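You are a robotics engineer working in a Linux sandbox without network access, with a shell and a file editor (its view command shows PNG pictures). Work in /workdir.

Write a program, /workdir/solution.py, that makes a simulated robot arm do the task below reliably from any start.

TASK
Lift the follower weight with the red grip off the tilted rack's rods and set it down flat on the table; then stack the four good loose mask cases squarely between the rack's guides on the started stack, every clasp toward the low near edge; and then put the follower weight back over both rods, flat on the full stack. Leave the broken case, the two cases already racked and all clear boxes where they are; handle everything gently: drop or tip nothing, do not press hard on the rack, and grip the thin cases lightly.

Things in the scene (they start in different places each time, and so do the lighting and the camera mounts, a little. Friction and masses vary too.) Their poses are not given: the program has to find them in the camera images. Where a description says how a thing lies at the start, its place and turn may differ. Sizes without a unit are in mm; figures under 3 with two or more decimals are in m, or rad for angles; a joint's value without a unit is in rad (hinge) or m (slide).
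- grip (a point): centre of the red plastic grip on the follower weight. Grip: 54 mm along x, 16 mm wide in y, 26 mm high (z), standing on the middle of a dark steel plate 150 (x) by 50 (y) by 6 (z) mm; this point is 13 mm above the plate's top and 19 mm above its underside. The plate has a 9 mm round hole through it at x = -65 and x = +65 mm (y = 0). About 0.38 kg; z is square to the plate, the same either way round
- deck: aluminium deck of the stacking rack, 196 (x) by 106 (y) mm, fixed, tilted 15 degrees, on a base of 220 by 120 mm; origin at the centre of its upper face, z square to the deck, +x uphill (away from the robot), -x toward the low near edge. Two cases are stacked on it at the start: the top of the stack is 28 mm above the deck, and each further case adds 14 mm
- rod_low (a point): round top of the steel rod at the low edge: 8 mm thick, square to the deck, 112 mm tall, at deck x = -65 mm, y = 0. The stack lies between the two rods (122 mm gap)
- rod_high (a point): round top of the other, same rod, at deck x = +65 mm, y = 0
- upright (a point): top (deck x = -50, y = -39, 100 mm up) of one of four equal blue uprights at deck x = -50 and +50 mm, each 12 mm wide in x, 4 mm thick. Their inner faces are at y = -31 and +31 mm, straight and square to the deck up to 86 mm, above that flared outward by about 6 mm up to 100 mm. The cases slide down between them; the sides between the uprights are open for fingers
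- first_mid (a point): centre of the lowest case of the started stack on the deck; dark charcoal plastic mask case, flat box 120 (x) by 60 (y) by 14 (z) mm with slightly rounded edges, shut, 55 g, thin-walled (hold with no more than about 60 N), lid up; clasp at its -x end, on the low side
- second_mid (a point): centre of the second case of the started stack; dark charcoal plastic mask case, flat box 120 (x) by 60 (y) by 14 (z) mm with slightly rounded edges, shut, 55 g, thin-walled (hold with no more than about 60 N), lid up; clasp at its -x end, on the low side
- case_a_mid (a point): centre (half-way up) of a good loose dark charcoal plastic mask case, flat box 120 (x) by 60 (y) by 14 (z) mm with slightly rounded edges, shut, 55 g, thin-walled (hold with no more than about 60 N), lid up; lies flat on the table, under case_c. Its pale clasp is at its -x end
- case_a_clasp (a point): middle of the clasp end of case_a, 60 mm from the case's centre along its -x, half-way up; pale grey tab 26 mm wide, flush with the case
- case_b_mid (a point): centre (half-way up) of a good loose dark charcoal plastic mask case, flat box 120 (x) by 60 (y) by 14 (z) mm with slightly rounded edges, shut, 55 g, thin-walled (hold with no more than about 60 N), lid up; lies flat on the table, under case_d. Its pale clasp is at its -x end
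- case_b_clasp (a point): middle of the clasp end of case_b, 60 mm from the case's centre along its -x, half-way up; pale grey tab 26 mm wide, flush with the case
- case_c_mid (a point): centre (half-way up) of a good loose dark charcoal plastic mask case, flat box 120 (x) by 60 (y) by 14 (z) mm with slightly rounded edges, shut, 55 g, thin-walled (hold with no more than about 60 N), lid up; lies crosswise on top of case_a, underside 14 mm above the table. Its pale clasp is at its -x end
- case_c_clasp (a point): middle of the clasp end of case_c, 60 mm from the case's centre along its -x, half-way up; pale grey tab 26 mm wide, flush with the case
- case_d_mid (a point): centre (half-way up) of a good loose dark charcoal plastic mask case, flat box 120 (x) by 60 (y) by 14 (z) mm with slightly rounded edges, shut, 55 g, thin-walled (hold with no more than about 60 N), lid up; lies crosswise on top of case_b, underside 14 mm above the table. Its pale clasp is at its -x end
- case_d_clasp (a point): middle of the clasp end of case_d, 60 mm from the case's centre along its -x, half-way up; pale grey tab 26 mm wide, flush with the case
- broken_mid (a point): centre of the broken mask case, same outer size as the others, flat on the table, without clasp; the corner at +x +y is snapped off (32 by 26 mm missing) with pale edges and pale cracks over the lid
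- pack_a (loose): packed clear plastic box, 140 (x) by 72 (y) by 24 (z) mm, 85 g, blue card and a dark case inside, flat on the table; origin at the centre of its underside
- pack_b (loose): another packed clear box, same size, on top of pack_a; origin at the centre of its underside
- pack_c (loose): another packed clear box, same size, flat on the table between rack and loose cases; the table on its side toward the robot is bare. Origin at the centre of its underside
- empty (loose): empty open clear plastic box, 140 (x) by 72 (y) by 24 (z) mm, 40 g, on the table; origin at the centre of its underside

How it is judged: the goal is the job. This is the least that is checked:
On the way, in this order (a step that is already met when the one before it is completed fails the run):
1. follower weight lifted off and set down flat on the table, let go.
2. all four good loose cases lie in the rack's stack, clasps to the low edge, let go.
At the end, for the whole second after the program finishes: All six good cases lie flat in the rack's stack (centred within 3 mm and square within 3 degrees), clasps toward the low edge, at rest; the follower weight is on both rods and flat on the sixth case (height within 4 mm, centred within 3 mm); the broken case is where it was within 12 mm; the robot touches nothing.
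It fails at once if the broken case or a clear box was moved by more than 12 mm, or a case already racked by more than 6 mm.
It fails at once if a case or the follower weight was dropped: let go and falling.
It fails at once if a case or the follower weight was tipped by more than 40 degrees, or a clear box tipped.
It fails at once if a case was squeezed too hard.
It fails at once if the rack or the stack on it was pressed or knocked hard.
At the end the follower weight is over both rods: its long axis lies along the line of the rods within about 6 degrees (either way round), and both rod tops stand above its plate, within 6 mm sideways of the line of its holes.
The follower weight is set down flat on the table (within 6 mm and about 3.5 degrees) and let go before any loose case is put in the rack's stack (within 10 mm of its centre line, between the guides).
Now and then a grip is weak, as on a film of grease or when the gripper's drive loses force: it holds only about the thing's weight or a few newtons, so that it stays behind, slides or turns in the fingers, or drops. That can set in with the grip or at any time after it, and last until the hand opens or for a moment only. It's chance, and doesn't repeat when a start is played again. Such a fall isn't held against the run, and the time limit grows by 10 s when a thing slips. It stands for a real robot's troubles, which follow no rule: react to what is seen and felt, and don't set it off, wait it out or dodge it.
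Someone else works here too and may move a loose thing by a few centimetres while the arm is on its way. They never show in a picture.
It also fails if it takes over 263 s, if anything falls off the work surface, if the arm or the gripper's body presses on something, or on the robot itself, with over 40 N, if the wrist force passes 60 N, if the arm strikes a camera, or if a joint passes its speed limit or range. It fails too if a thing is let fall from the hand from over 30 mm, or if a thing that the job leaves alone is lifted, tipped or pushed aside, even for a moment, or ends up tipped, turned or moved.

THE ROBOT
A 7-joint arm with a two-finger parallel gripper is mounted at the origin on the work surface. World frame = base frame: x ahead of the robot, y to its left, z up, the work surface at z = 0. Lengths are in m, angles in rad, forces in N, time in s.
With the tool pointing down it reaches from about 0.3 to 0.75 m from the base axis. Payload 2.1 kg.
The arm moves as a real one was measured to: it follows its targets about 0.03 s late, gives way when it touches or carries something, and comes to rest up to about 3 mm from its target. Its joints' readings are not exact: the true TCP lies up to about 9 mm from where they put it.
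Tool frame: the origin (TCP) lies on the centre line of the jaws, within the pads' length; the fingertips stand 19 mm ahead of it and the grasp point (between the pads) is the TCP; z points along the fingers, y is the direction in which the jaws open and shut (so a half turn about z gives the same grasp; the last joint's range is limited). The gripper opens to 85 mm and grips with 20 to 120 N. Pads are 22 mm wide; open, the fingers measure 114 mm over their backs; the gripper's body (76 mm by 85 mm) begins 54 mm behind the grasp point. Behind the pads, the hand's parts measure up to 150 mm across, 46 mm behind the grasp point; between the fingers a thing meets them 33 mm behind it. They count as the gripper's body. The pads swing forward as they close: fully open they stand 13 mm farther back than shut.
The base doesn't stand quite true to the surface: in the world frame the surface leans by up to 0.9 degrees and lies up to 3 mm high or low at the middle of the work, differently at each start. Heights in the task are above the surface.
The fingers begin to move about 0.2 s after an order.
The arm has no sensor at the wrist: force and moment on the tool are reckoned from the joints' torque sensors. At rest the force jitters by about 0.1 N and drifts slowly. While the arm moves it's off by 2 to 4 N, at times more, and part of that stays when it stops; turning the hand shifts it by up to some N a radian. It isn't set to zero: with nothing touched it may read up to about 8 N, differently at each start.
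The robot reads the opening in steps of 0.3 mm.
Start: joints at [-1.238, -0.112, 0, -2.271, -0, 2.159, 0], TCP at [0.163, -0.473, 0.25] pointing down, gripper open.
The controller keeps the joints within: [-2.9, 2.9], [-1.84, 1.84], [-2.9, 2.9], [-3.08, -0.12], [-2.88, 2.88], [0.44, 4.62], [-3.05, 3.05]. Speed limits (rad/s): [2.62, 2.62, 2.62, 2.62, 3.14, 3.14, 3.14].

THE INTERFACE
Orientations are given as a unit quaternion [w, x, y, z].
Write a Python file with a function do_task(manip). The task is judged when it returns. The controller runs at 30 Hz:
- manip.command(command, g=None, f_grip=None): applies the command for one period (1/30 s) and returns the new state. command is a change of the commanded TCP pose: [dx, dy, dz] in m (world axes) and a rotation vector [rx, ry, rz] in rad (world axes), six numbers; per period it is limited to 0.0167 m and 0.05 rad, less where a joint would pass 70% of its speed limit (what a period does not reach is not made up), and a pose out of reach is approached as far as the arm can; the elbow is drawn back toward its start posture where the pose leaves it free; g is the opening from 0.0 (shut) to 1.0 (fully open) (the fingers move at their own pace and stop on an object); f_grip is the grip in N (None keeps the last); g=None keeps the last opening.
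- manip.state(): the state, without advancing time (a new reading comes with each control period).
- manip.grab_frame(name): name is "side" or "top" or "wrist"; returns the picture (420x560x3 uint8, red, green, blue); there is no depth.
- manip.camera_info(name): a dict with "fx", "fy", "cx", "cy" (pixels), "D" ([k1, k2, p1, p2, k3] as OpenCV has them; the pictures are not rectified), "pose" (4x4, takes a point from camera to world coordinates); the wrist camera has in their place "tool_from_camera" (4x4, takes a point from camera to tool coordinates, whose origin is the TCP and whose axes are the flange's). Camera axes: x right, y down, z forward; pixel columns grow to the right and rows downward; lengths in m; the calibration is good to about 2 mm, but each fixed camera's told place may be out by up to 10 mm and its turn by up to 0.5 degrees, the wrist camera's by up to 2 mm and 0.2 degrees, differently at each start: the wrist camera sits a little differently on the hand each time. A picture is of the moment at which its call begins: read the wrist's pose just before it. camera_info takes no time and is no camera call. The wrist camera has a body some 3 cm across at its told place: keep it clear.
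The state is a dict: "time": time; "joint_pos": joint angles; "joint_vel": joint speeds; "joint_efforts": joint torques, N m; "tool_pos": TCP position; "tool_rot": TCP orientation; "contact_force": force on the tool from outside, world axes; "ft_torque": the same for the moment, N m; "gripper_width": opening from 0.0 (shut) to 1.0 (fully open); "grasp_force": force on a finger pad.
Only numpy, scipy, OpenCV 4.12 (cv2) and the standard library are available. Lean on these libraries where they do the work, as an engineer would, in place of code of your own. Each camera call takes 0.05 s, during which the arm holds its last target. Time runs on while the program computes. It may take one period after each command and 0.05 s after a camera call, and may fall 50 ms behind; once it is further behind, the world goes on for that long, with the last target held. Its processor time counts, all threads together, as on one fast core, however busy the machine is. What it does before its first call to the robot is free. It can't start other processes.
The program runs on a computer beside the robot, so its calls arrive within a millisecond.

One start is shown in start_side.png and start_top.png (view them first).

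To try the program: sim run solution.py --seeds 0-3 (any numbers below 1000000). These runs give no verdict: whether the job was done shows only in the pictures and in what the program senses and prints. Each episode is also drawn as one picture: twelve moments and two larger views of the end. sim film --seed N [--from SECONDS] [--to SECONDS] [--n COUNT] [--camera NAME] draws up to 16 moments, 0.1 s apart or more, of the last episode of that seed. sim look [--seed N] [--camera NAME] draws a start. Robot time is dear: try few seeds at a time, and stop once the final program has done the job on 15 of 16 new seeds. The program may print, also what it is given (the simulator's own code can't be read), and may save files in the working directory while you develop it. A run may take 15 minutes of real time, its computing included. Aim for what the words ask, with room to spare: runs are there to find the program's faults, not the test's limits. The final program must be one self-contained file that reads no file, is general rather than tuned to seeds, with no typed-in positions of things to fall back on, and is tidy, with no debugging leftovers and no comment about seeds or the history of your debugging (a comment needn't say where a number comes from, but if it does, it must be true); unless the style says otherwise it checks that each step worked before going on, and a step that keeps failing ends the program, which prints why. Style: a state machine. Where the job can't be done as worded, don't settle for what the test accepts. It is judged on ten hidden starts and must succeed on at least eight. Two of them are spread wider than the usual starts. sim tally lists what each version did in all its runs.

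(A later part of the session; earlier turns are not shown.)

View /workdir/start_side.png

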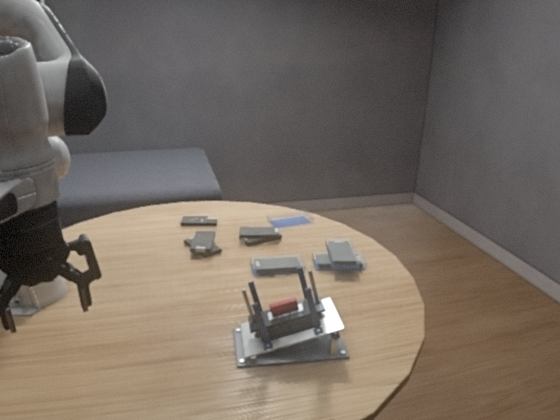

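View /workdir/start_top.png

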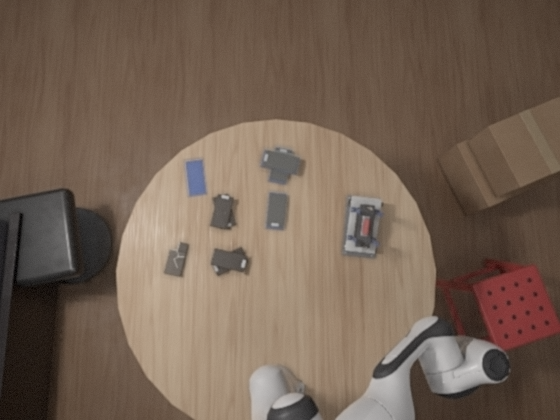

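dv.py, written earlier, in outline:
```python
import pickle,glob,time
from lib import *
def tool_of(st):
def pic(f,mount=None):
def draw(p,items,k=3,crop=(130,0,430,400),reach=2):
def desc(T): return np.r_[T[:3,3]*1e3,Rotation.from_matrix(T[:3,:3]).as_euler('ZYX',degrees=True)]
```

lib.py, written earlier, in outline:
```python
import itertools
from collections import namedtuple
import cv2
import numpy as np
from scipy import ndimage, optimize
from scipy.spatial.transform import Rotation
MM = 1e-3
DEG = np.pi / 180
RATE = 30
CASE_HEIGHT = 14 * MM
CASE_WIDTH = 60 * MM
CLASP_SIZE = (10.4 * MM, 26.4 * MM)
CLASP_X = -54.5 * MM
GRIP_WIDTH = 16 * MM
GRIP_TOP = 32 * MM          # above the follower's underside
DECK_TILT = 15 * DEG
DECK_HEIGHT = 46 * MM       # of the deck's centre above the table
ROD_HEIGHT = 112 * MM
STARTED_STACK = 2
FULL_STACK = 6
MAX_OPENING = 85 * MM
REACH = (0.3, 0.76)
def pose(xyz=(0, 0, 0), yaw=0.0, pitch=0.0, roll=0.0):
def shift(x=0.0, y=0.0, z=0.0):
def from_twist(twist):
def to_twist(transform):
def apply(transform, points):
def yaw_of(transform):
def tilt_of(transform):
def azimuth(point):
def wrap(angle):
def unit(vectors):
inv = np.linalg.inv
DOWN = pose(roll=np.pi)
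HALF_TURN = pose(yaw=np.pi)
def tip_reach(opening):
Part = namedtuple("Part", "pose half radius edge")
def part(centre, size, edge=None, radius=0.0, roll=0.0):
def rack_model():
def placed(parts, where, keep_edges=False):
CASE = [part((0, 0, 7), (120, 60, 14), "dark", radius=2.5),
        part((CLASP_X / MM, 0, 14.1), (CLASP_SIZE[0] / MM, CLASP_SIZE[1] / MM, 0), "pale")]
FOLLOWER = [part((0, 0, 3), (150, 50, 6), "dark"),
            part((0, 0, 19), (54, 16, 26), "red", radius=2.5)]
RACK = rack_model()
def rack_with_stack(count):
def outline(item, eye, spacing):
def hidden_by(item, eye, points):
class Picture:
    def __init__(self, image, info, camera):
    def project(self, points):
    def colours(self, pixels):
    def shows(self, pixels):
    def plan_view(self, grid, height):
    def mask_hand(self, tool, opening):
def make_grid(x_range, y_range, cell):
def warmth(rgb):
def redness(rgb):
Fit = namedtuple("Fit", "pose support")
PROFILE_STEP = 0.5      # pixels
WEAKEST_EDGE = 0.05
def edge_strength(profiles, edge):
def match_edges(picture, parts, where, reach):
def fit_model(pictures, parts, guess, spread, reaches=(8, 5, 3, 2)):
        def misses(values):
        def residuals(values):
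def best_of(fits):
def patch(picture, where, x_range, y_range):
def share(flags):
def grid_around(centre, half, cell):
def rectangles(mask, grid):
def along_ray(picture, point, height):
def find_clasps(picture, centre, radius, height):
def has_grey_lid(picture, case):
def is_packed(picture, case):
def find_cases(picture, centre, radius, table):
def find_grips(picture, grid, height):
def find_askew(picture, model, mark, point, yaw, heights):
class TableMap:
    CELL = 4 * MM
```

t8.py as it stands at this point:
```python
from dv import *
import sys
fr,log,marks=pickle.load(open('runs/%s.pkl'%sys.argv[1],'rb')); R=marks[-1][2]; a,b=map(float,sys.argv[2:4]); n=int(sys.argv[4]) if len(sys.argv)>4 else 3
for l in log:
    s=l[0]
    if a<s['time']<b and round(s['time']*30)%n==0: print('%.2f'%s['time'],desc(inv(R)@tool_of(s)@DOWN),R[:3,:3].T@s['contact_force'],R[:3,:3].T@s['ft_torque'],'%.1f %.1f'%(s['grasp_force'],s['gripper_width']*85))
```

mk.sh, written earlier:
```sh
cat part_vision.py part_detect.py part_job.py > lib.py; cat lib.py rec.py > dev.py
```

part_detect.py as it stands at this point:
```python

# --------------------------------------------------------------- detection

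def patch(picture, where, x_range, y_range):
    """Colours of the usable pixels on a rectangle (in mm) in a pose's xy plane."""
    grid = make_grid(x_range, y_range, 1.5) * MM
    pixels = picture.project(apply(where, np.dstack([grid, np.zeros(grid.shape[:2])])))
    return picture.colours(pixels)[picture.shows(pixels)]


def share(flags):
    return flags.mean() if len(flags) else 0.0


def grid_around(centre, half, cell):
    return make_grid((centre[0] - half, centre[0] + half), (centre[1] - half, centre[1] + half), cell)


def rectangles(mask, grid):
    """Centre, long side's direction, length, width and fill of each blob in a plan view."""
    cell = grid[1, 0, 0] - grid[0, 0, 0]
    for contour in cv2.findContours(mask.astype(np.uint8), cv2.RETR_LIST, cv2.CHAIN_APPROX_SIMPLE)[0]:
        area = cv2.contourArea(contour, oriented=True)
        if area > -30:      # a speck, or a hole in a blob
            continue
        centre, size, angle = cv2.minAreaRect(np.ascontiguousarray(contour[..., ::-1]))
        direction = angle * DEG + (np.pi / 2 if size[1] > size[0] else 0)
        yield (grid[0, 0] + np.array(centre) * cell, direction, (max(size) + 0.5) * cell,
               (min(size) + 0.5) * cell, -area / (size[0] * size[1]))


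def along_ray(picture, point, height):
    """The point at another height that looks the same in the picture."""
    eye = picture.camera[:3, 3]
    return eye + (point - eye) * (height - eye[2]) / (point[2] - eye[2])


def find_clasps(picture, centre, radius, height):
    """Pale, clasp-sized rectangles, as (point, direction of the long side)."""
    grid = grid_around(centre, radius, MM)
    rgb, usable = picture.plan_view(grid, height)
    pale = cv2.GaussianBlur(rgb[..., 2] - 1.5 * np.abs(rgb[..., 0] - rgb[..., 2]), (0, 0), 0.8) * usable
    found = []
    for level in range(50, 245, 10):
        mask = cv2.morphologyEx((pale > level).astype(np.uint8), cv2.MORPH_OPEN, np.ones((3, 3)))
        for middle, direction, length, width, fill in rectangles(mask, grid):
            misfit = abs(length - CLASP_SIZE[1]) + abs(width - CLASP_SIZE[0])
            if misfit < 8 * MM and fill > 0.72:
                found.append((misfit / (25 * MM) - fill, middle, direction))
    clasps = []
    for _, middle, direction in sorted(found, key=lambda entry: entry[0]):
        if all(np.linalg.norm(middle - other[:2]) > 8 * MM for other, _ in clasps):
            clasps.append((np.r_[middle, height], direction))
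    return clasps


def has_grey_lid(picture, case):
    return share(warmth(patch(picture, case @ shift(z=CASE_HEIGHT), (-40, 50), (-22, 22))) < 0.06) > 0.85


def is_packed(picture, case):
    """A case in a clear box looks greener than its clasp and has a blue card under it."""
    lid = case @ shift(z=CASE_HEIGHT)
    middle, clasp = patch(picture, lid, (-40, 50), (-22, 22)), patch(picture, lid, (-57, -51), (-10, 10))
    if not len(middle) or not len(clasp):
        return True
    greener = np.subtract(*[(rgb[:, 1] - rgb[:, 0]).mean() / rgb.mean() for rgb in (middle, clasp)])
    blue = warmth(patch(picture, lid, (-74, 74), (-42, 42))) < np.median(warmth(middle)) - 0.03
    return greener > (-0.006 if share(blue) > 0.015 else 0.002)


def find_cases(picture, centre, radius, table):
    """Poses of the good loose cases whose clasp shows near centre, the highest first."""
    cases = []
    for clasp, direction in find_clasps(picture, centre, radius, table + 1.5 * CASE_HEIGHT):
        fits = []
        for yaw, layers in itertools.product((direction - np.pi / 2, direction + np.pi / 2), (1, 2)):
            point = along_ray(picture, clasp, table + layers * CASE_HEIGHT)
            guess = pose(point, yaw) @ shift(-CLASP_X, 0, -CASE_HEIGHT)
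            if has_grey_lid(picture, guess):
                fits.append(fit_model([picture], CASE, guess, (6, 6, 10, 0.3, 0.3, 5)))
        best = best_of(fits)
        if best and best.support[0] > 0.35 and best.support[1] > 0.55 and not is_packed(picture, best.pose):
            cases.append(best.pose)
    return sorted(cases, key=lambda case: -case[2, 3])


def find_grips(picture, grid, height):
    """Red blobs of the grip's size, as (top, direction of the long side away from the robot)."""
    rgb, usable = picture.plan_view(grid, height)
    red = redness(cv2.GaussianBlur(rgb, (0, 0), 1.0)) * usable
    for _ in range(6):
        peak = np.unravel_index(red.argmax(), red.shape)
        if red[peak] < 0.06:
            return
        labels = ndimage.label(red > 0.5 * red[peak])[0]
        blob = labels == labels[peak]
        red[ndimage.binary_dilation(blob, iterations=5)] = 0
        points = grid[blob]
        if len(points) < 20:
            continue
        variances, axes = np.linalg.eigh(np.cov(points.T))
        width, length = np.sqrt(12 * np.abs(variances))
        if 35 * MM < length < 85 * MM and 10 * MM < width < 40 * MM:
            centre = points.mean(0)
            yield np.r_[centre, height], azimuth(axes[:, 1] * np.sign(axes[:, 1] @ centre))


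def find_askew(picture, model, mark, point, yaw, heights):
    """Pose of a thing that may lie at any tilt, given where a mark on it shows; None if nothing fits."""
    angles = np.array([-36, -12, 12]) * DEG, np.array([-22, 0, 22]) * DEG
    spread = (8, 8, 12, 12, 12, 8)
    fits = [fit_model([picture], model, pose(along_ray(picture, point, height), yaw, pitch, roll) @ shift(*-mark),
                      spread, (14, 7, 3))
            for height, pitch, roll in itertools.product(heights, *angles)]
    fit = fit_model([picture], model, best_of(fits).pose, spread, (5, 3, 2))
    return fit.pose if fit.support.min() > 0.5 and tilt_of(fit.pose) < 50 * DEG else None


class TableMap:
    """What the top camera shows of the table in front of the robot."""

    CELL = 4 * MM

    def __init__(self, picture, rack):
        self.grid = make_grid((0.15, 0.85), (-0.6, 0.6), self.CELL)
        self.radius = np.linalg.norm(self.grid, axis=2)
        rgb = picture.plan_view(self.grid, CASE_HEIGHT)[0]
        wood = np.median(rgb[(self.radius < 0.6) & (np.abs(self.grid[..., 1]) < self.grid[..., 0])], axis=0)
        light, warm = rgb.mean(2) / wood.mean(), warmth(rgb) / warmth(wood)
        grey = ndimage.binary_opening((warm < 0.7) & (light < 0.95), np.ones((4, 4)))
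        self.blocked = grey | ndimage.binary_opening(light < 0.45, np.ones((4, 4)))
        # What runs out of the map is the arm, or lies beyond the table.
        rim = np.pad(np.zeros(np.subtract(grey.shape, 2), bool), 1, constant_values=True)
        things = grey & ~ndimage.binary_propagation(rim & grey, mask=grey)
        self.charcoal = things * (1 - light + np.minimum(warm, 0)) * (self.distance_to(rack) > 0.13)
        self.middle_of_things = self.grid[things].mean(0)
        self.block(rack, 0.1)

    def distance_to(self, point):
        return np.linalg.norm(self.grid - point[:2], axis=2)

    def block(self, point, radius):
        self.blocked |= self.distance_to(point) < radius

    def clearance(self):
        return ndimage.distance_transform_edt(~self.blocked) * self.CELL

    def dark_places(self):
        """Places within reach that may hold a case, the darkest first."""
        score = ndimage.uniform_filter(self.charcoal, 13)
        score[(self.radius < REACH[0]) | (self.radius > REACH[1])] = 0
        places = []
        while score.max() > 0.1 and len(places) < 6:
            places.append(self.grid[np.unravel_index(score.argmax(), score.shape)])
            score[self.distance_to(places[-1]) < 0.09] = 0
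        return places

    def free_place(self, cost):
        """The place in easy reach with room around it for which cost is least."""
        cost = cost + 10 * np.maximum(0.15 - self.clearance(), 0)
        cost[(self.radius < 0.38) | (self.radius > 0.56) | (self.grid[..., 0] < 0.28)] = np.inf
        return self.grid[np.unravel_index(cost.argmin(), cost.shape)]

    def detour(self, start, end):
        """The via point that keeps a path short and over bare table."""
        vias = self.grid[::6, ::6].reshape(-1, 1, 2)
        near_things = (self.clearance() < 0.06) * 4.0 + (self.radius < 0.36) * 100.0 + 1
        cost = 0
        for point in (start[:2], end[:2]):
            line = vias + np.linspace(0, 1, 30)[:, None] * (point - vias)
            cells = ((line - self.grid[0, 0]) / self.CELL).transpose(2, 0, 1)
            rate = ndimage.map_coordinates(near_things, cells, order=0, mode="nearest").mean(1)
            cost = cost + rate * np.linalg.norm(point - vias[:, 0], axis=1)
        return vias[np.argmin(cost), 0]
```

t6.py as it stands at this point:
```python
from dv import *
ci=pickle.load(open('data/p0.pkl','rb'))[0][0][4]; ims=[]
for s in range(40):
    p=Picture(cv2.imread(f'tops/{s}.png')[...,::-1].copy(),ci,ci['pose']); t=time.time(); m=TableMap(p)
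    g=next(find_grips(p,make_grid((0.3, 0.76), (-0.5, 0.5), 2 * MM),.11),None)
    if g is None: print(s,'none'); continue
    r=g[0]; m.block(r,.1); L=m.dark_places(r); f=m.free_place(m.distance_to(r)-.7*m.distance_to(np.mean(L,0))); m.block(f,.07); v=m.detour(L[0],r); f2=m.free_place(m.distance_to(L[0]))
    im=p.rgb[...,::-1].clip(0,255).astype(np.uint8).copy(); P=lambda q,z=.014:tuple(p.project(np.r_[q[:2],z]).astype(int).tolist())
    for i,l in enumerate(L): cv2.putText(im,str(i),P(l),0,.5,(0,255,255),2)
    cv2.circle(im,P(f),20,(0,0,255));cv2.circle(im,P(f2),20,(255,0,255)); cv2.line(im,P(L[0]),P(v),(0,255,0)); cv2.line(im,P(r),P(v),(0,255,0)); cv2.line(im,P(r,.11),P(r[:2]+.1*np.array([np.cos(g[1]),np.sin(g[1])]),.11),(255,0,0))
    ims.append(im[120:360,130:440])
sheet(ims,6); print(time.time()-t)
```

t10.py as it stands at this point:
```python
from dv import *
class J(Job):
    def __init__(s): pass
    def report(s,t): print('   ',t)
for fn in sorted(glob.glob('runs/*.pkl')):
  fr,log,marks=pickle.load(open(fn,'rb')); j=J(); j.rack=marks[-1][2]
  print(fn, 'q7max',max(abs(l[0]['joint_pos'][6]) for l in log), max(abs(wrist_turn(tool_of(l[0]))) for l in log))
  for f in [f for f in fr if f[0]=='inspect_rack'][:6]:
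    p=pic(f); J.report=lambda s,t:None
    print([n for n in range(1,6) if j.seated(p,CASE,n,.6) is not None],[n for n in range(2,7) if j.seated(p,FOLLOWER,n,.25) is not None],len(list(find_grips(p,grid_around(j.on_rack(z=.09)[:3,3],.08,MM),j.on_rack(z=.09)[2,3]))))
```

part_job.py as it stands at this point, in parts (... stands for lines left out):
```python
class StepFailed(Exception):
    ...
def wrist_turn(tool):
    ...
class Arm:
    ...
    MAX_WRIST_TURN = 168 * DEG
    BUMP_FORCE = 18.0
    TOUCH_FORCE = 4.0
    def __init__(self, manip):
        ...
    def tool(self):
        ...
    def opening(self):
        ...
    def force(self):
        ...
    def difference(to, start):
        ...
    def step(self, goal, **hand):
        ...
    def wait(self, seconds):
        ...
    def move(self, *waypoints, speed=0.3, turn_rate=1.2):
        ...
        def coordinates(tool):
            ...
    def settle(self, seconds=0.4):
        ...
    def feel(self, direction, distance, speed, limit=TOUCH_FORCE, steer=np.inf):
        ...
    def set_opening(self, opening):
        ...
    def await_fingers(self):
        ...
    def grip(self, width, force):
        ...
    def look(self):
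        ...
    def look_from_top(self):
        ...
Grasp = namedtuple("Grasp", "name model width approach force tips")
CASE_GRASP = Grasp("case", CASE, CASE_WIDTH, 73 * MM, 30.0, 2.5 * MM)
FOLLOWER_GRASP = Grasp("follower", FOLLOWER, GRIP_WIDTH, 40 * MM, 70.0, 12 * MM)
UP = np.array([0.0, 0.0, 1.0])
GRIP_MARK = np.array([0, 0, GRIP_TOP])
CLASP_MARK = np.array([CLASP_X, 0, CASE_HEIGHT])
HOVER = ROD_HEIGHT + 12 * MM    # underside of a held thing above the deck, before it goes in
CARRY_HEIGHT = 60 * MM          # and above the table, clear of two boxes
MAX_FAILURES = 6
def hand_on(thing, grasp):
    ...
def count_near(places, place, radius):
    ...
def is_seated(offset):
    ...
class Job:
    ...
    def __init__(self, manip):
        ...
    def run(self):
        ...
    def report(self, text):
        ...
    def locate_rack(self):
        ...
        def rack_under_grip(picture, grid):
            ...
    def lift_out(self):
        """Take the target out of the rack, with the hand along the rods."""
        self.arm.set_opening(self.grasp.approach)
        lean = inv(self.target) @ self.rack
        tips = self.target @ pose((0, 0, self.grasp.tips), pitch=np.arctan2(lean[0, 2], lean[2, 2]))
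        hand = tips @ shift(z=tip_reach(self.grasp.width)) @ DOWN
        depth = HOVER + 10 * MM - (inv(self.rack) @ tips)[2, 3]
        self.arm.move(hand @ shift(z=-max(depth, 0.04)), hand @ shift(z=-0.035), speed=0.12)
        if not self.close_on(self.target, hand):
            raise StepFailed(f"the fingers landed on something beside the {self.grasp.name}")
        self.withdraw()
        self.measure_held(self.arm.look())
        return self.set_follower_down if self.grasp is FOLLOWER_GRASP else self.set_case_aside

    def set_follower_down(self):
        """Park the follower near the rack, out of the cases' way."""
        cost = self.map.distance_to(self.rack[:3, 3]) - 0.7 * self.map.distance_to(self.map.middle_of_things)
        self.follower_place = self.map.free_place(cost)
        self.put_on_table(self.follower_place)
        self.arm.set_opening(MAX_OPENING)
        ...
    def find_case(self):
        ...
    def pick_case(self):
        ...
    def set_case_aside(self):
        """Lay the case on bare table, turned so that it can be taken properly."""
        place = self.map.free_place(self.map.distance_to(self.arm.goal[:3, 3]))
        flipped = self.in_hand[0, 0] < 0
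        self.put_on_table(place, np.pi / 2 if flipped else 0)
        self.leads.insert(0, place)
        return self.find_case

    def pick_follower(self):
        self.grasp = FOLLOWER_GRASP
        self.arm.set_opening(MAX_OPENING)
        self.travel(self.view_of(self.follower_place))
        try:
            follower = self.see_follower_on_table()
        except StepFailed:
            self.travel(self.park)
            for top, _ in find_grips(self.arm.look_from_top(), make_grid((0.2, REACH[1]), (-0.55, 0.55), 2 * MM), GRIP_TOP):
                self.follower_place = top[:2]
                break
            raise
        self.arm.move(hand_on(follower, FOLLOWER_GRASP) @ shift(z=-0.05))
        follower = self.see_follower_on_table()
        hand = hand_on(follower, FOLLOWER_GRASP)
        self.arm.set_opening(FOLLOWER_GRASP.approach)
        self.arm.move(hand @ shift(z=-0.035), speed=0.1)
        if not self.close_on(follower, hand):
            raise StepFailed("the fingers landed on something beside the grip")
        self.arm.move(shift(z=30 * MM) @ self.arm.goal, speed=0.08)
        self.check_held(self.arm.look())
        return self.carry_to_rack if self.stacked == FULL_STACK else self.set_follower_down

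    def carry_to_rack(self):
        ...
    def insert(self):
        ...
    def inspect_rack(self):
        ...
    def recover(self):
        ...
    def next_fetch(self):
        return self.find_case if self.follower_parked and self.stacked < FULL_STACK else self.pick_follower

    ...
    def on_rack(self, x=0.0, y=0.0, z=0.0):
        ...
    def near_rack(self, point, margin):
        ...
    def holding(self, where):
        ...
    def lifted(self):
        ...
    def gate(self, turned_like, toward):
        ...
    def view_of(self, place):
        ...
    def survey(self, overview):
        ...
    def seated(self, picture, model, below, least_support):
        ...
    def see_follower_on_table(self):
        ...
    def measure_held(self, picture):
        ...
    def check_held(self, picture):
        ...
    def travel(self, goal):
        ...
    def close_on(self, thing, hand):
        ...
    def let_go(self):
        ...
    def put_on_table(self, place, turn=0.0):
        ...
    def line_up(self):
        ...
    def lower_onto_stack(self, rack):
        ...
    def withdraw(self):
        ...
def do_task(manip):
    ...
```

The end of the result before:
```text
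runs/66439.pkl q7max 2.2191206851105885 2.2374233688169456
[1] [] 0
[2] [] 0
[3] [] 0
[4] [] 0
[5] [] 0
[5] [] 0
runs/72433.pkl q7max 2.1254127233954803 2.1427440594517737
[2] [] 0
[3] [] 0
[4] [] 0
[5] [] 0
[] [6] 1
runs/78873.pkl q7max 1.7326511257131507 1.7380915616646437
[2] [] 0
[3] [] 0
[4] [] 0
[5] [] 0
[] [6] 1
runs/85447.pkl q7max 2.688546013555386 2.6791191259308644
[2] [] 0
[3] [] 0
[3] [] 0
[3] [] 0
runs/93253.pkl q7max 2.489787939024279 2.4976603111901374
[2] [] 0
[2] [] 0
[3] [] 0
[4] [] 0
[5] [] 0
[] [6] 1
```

```bash
cd /workdir; sim run dev.py --seeds 2,6,13,32,35,23 > o.txt; grep -E "^seed|peaks|failed|giving|done|saved|aside|Error|Trace|short|DBG last" o.txt | grep -v drawn
```

```text
seed 2: ran (20.83 s)
  peaks (forces smoothed over 0.04 s; joint_speed as a share of its limit): {'wrist_N': 1.19, 'joint_speed': 0.41}
       1.8 s  locate_rack failed: the red grip is not to be seen
       5.3 s  locate_rack failed: the red grip is not to be seen
       8.9 s  locate_rack failed: the red grip is not to be seen
      12.4 s  locate_rack failed: the red grip is not to be seen
      15.9 s  locate_rack failed: the red grip is not to be seen
      19.5 s  locate_rack failed: the red grip is not to be seen
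      19.5 s  giving up after 6 failures without progress
    saved runs/85447.pkl
seed 6: ran (119.82 s, 1.1 s of it while the program computed)
  peaks (forces smoothed over 0.04 s; joint_speed as a share of its limit): {'wrist_N': 8.35, 'joint_speed': 0.43}
      25.5 s  DBG last [ 0.04  0.57  0.29  0.02  0.13 -0.17] [0.96 1.  ]
      38.2 s  DBG short -0.3
      48.6 s  DBG last [ 0.81 -0.48  0.43  0.    0.09 -0.07] [0.98 1.  ]
      60.7 s  DBG short -0.3
      71.4 s  DBG last [-0.09 -0.65  0.23  0.01  0.05 -0.01] [0.97 1.  ]
      82.9 s  DBG short 0.1
      91.8 s  DBG last [ 0.89  0.77  0.34  0.01  0.12 -0.19] [1. 1.]
     101.9 s  DBG short -0.7
     116.4 s  DBG short 1.6
     118.3 s  done
    saved runs/92047.pkl
seed 13: ran (21.33 s)
  peaks (forces smoothed over 0.04 s; joint_speed as a share of its limit): {'wrist_N': 1.25, 'joint_speed': 0.4}
       1.9 s  locate_rack failed: the red grip is not to be seen
       5.5 s  locate_rack failed: the red grip is not to be seen
       9.1 s  locate_rack failed: the red grip is not to be seen
      12.7 s  locate_rack failed: the red grip is not to be seen
      16.4 s  locate_rack failed: the red grip is not to be seen
      20.0 s  locate_rack failed: the red grip is not to be seen
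      20.0 s  giving up after 6 failures without progress
    saved runs/24841.pkl
seed 32: ran (22.1 s)
  peaks (forces smoothed over 0.04 s; joint_speed as a share of its limit): {'wrist_N': 1.17, 'joint_speed': 0.41}
       1.9 s  locate_rack failed: the red grip is not to be seen
       5.7 s  locate_rack failed: the red grip is not to be seen
       9.4 s  locate_rack failed: the red grip is not to be seen
      13.2 s  locate_rack failed: the red grip is not to be seen
      17.0 s  locate_rack failed: the red grip is not to be seen
      20.8 s  locate_rack failed: the red grip is not to be seen
      20.8 s  giving up after 6 failures without progress
    saved runs/13954.pkl
seed 35: ran (21.2 s)
  peaks (forces smoothed over 0.04 s; joint_speed as a share of its limit): {'wrist_N': 1.24, 'joint_speed': 0.41}
       1.9 s  locate_rack failed: the red grip is not to be seen
       5.5 s  locate_rack failed: the red grip is not to be seen
       9.1 s  locate_rack failed: the red grip is not to be seen
      12.7 s  locate_rack failed: the red grip is not to be seen
      16.2 s  locate_rack failed: the red grip is not to be seen
      19.9 s  locate_rack failed: the red grip is not to be seen
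      19.9 s  giving up after 6 failures without progress
    saved runs/97119.pkl
seed 23: ran (130.07 s, 1.3 s of it while the program computed)
  peaks (forces smoothed over 0.04 s; joint_speed as a share of its limit): {'wrist_N': 8.04, 'joint_speed': 0.45}
      24.5 s  DBG last [-0.61  0.67  0.43  0.01  0.07  0.09] [0.95 1.  ]
      27.0 s  pick_case failed: it slipped out of the fingers
      36.4 s  DBG last [-0.41  0.79  0.35  0.02  0.05  0.1 ] [0.96 1.  ]
      47.8 s  DBG short 0.5
      57.5 s  DBG last [ 0.61 -0.94  0.4  -0.03  0.17  0.08] [0.95 1.  ]
      68.8 s  DBG short -0.4
      78.8 s  DBG last [ 0.22  0.45 -0.45  0.01 -0.08  0.3 ] [0.98 1.  ]
      89.8 s  DBG short -0.6
     100.8 s  DBG last [-0.31  0.4   0.46  0.03  0.11  0.23] [0.98 1.  ]
     112.0 s  DBG short -0.0
     126.7 s  DBG short 1.4
     128.6 s  done
    saved runs/65245.pkl
```

```bash
cd /workdir; cat > t11.py <<'E'
from dv import *
ims=[]
for n in (85447,24841,13954,97119):
    fr,log,marks=pickle.load(open(f'runs/{n}.pkl','rb')); p=pic(fr[1]); print([f[1] for f in fr[:3]])
    c=apply(p.tool,np.array([-.02,0,.21])); g=grid_around(c,.1,MM); rgb,u=p.plan_view(g,.104); red=redness(cv2.GaussianBlur(rgb,(0,0),1.))*u
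    print(red.max(),list(find_grips(p,g,.104)))
    ims+=[cv2.resize(x,None,fx=2,fy=2) for x in (rgb[...,::-1].clip(0,255).astype(np.uint8),cv2.cvtColor((red*800).clip(0,255).astype(np.uint8),8))]
    ims=[i[:400,:400] for i in ims]
sheet(ims,4)
E
python3 t11.py
```

View /workdir/m.png

```text
['top', 'wrist', 'top']
0.21580635 []
['top', 'wrist', 'top']
0.07686603 []
['top', 'wrist', 'top']
0.2158911 []
['top', 'wrist', 'top']
0.18422043 []
```

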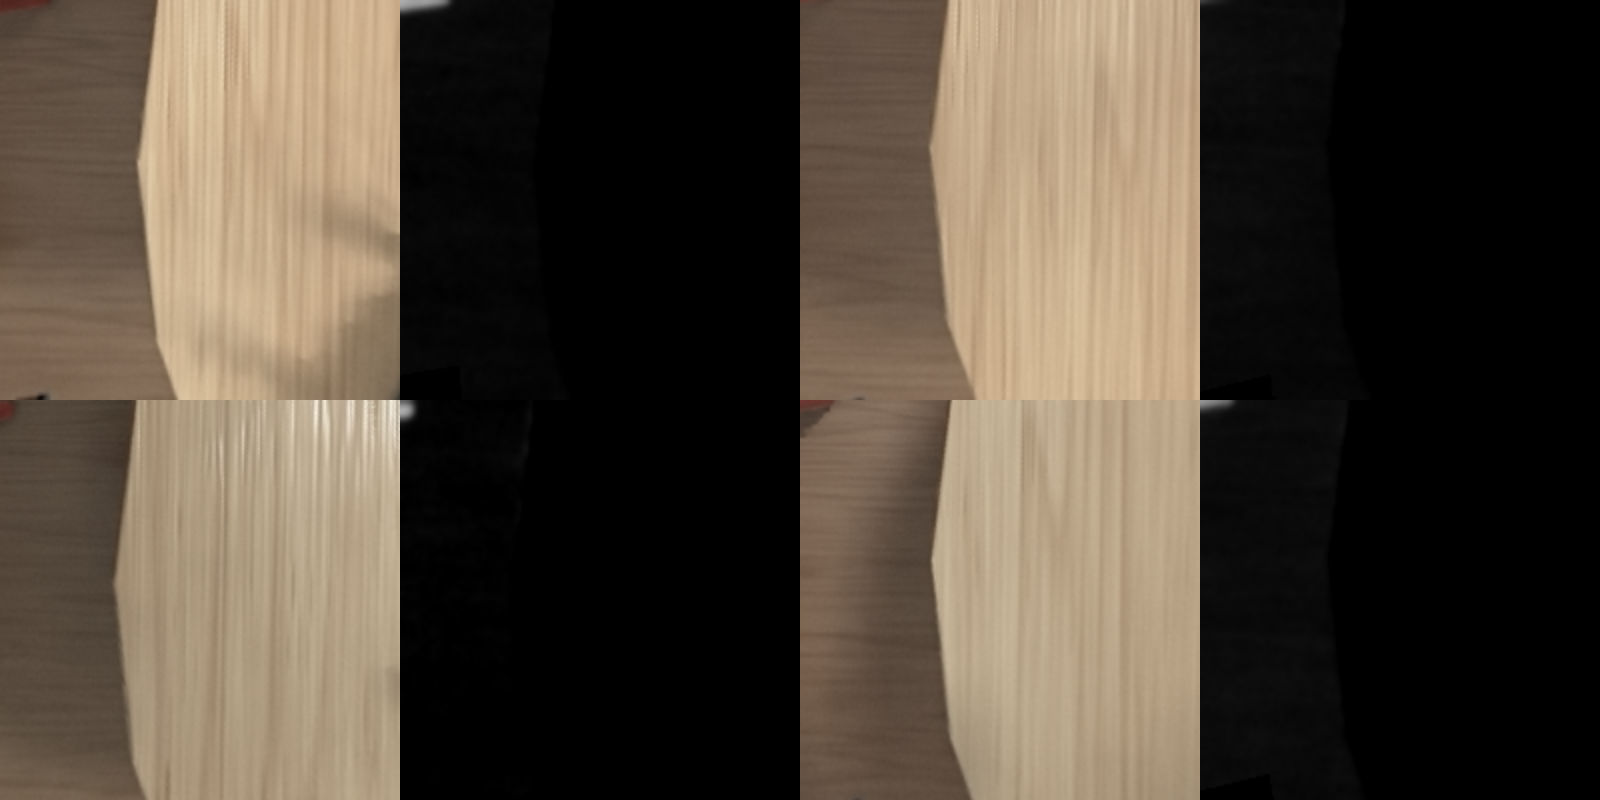

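```bash
cd /workdir; python3 - <<'E'
s=open('part_detect.py').read()
s=s.replace('''            centre = points.mean(0)
            yield np.r_[centre, height], azimuth(axes[:, 1] * np.sign(axes[:, 1] @ centre))
''','''            top = np.r_[points.mean(0), height]
            yaw = azimuth(axes[:, 1] * np.sign(axes[:, 1] @ top[:2]))
            plate = pose(top, yaw) @ shift(z=-20 * MM)
            ends = np.vstack([patch(picture, plate, span, (-15, 15)) for span in ((-65, -45), (45, 65))])
            if share(warmth(ends) < 0.07) > 0.5:
                yield top, yaw
''').replace('"""Red blobs of the grip\'s size, as (top, direction of the long side away from the robot)."""','"""Red blobs of the grip\'s size on a grey plate, as (top, yaw of the long side away from the robot)."""')
open('part_detect.py','w').write(s)
E
sh mk.sh; cat > t6.py <<'E'
from dv import *
import lib
ci=pickle.load(open('data/p0.pkl','rb'))[0][0][4]
def sh(f): out.append(round(float(f.mean()),2)); return f.mean()
lib.share=sh
for s in range(40):
    p=Picture(cv2.imread(f'tops/{s}.png')[...,::-1].copy(),ci,ci['pose']); out=[]
    print(s,[g[0][:2].round(2).tolist() for g in find_grips(p,make_grid((0.2, 0.76), (-0.65, 0.55), 2 * MM),.104)],out,end=' | ')
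for fn in sorted(glob.glob('runs/*.pkl')):
  fr,log,marks=pickle.load(open(fn,'rb'))
  for f in fr:
    if f[0] in('set_follower_down','pick_follower'):
        p=pic(f); out=[]; print(len(list(find_grips(p,grid_around(p.tool[:2,3],.2,.0015),.032))),out)
E
python3 t6.py; python3 t8.py 65245 25.8 27.3 2
```

```text
0 [[0.53, -0.28]] [1.0, 0.0] | 1 [[0.58, -0.23]] [1.0, 0.29] | 2 [[0.52, -0.29]] [1.0] | 3 [[0.53, -0.33]] [1.0] | 4 [[0.59, -0.25]] [1.0] | 5 [[0.63, -0.21]] [1.0, 0.21] | 6 [[0.54, -0.26]] [1.0] | 7 [[0.64, -0.21]] [1.0] | 8 [[0.51, -0.2]] [1.0] | 9 [[0.61, -0.25]] [1.0] | 10 [[0.6, -0.26]] [1.0] | 11 [[0.52, -0.31]] [1.0] | 12 [[0.61, -0.19]] [1.0, 0.0, 0.5] | 13 [[0.6, -0.22]] [1.0] | 14 [[0.59, -0.26]] [1.0] | 15 [[0.64, -0.17]] [1.0] | 16 [[0.53, -0.3]] [1.0] | 17 [[0.57, -0.36]] [1.0] | 18 [[0.64, -0.21]] [1.0] | 19 [[0.51, -0.24]] [1.0, 0.0] | 20 [[0.58, -0.25]] [1.0] | 21 [[0.54, -0.24]] [1.0] | 22 [[0.58, -0.3]] [1.0, 0.5] | 23 [[0.57, -0.24]] [1.0] | 24 [[0.58, -0.31]] [1.0] | 25 [[0.55, -0.32]] [1.0] | 26 [[0.58, -0.24]] [1.0, 0.0] | 27 [[0.56, -0.27]] [1.0, 0.0, 0.5] | 28 [[0.59, -0.16]] [1.0, 0.11] | 29 [[0.53, -0.27]] [1.0] | 30 [[0.57, -0.28]] [1.0, 0.5] | 31 [[0.6, -0.23]] [1.0] | 32 [[0.56, -0.25]] [1.0] | 33 [[0.61, -0.26]] [1.0] | 34 [[0.6, -0.21]] [1.0, 0.33] | 35 [[0.51, -0.23]] [1.0] | 36 [[0.54, -0.27]] [1.0] | 37 [[0.63, -0.22]] [1.0, 0.0] | 38 [[0.58, -0.35]] [1.0] | 39 [[0.55, -0.29]] [1.0, 0.13] | 1 [0.01, 0.98]
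1 [0.98]
1 [0.02, 0.99]
1 [0.82]
1 [0.01, 0.96]
1 [0.98]
1 [0.98]
1 [0.97]
1 [0.98]
1 [0.97]
1 [0.94]
1 [0.0, 0.96]
1 [0.94]
1 [0.85]
1 [0.01, 0.97]
1 [0.0, 0.97]
1 [0.97]
1 [0.82]
1 [0.98]
1 [0.99]
1 [0.0, 0.98]
1 [0.82]
1 [0.01, 0.96]
1 [0.97]
1 [0.97]
1 [0.83]
25.81 [-266.15  245.74   56.44  -70.83    5.73  -14.84] [-4.79 -1.46  3.5 ] [ 0.16 -0.61 -0.04] 0.0 72.9
25.88 [-266.04  245.86   56.3   -70.82    5.72  -14.82] [-4.43 -1.54  2.83] [ 0.09 -0.37 -0.01] 0.0 72.9
25.94 [-265.7   246.16   56.42  -70.8     5.73  -14.77] [-3.41 -0.53  2.77] [ 0.12 -0.4   0.06] 0.0 72.9
26.01 [-265.69  246.18   56.43  -70.79    5.72  -14.77] [-3.91 -0.83  3.17] [ 0.12 -0.49  0.02] 0.0 72.9
26.07 [-265.64  246.12   56.41  -70.79    5.71  -14.76] [-3.51 -1.59  2.46] [ 0.08 -0.34 -0.1 ] 0.0 72.9
26.14 [-265.6   246.04   56.39  -70.79    5.7   -14.76] [-4.01 -2.19  2.02] [ 0.04 -0.27 -0.16] 0.0 72.9
26.21 [-265.56  246.02   56.39  -70.79    5.69  -14.76] [-4.41 -2.35  2.16] [ 0.05 -0.31 -0.18] 0.0 72.9
26.27 [-265.57  246.04   56.4   -70.78    5.69  -14.75] [-4.96 -2.15  1.72] [ 0.05 -0.25 -0.14] 0.0 69.6
26.34 [-265.58  246.01   56.37  -70.77    5.68  -14.75] [-5.31 -2.63  4.67] [-0.05  0.17 -0.15] 1.0 60.2
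26.41 [-264.94  246.32   57.06  -70.78    5.7   -14.65] [-3.67 -1.53  1.36] [ 0.03 -0.15 -0.11] 34.0 58.9
26.48 [-265.38  246.     56.67  -70.77    5.67  -14.72] [-5.19 -2.63  2.1 ] [ 0.05 -0.31 -0.19] 34.1 58.9
26.54 [-265.45  246.     56.63  -70.76    5.67  -14.72] [-5.   -1.63  4.17] [ 0.11 -0.43 -0.03] 34.3 58.9
26.61 [-265.46  245.99   56.63  -70.75    5.66  -14.72] [-5.53 -1.37  2.74] [ 0.11 -0.38  0.01] 15.2 59.2
26.68 [-265.45  245.94   56.6   -70.75    5.65  -14.72] [-5.48 -0.8   2.67] [ 0.15 -0.37  0.09] 3.5 59.5
26.74 [-265.38  245.98   56.68  -70.75    5.65  -14.7 ] [-6.59 -1.45  2.44] [ 0.08 -0.32  0.05] 2.4 59.5
26.81 [-264.76  246.16   57.68  -70.75    5.66  -14.64] [-6.1  -0.15 -0.72] [0.   0.06 0.22] 2.1 59.5
26.88 [-263.33  246.35   60.95  -70.74    5.65  -14.59] [-5.29 -0.49 -1.09] [-0.03  0.11  0.14] 1.8 59.5
26.94 [-261.19  246.54   66.81  -70.74    5.63  -14.56] [-7.46  0.53 -2.03] [-0.03  0.29  0.43] 0.2 59.5
27.01 [-258.93  246.61   73.9   -70.74    5.62  -14.54] [-4.57  0.14 -1.05] [-0.1   0.43  0.23] 0.0 49.8
27.07 [-258.13  246.38   78.16  -70.73    5.6   -14.57] [-3.95  0.67  2.09] [0.02 0.08 0.27] 0.0 39.8
27.14 [-259.31  245.71   77.72  -70.71    5.54  -14.72] [-3.98 -1.74  1.83] [ 0.03 -0.14 -0.12] 0.0 29.4
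27.21 [-260.84  244.93   75.56  -70.7     5.48  -14.91] [-4.41 -1.66  0.32] [-0.02 -0.   -0.05] 0.0 27.4
27.27 [-260.91  245.01   74.22  -70.71    5.51  -14.85] [-3.77 -0.43  1.65] [ 0.08 -0.29  0.07] 0.0 37.1
```

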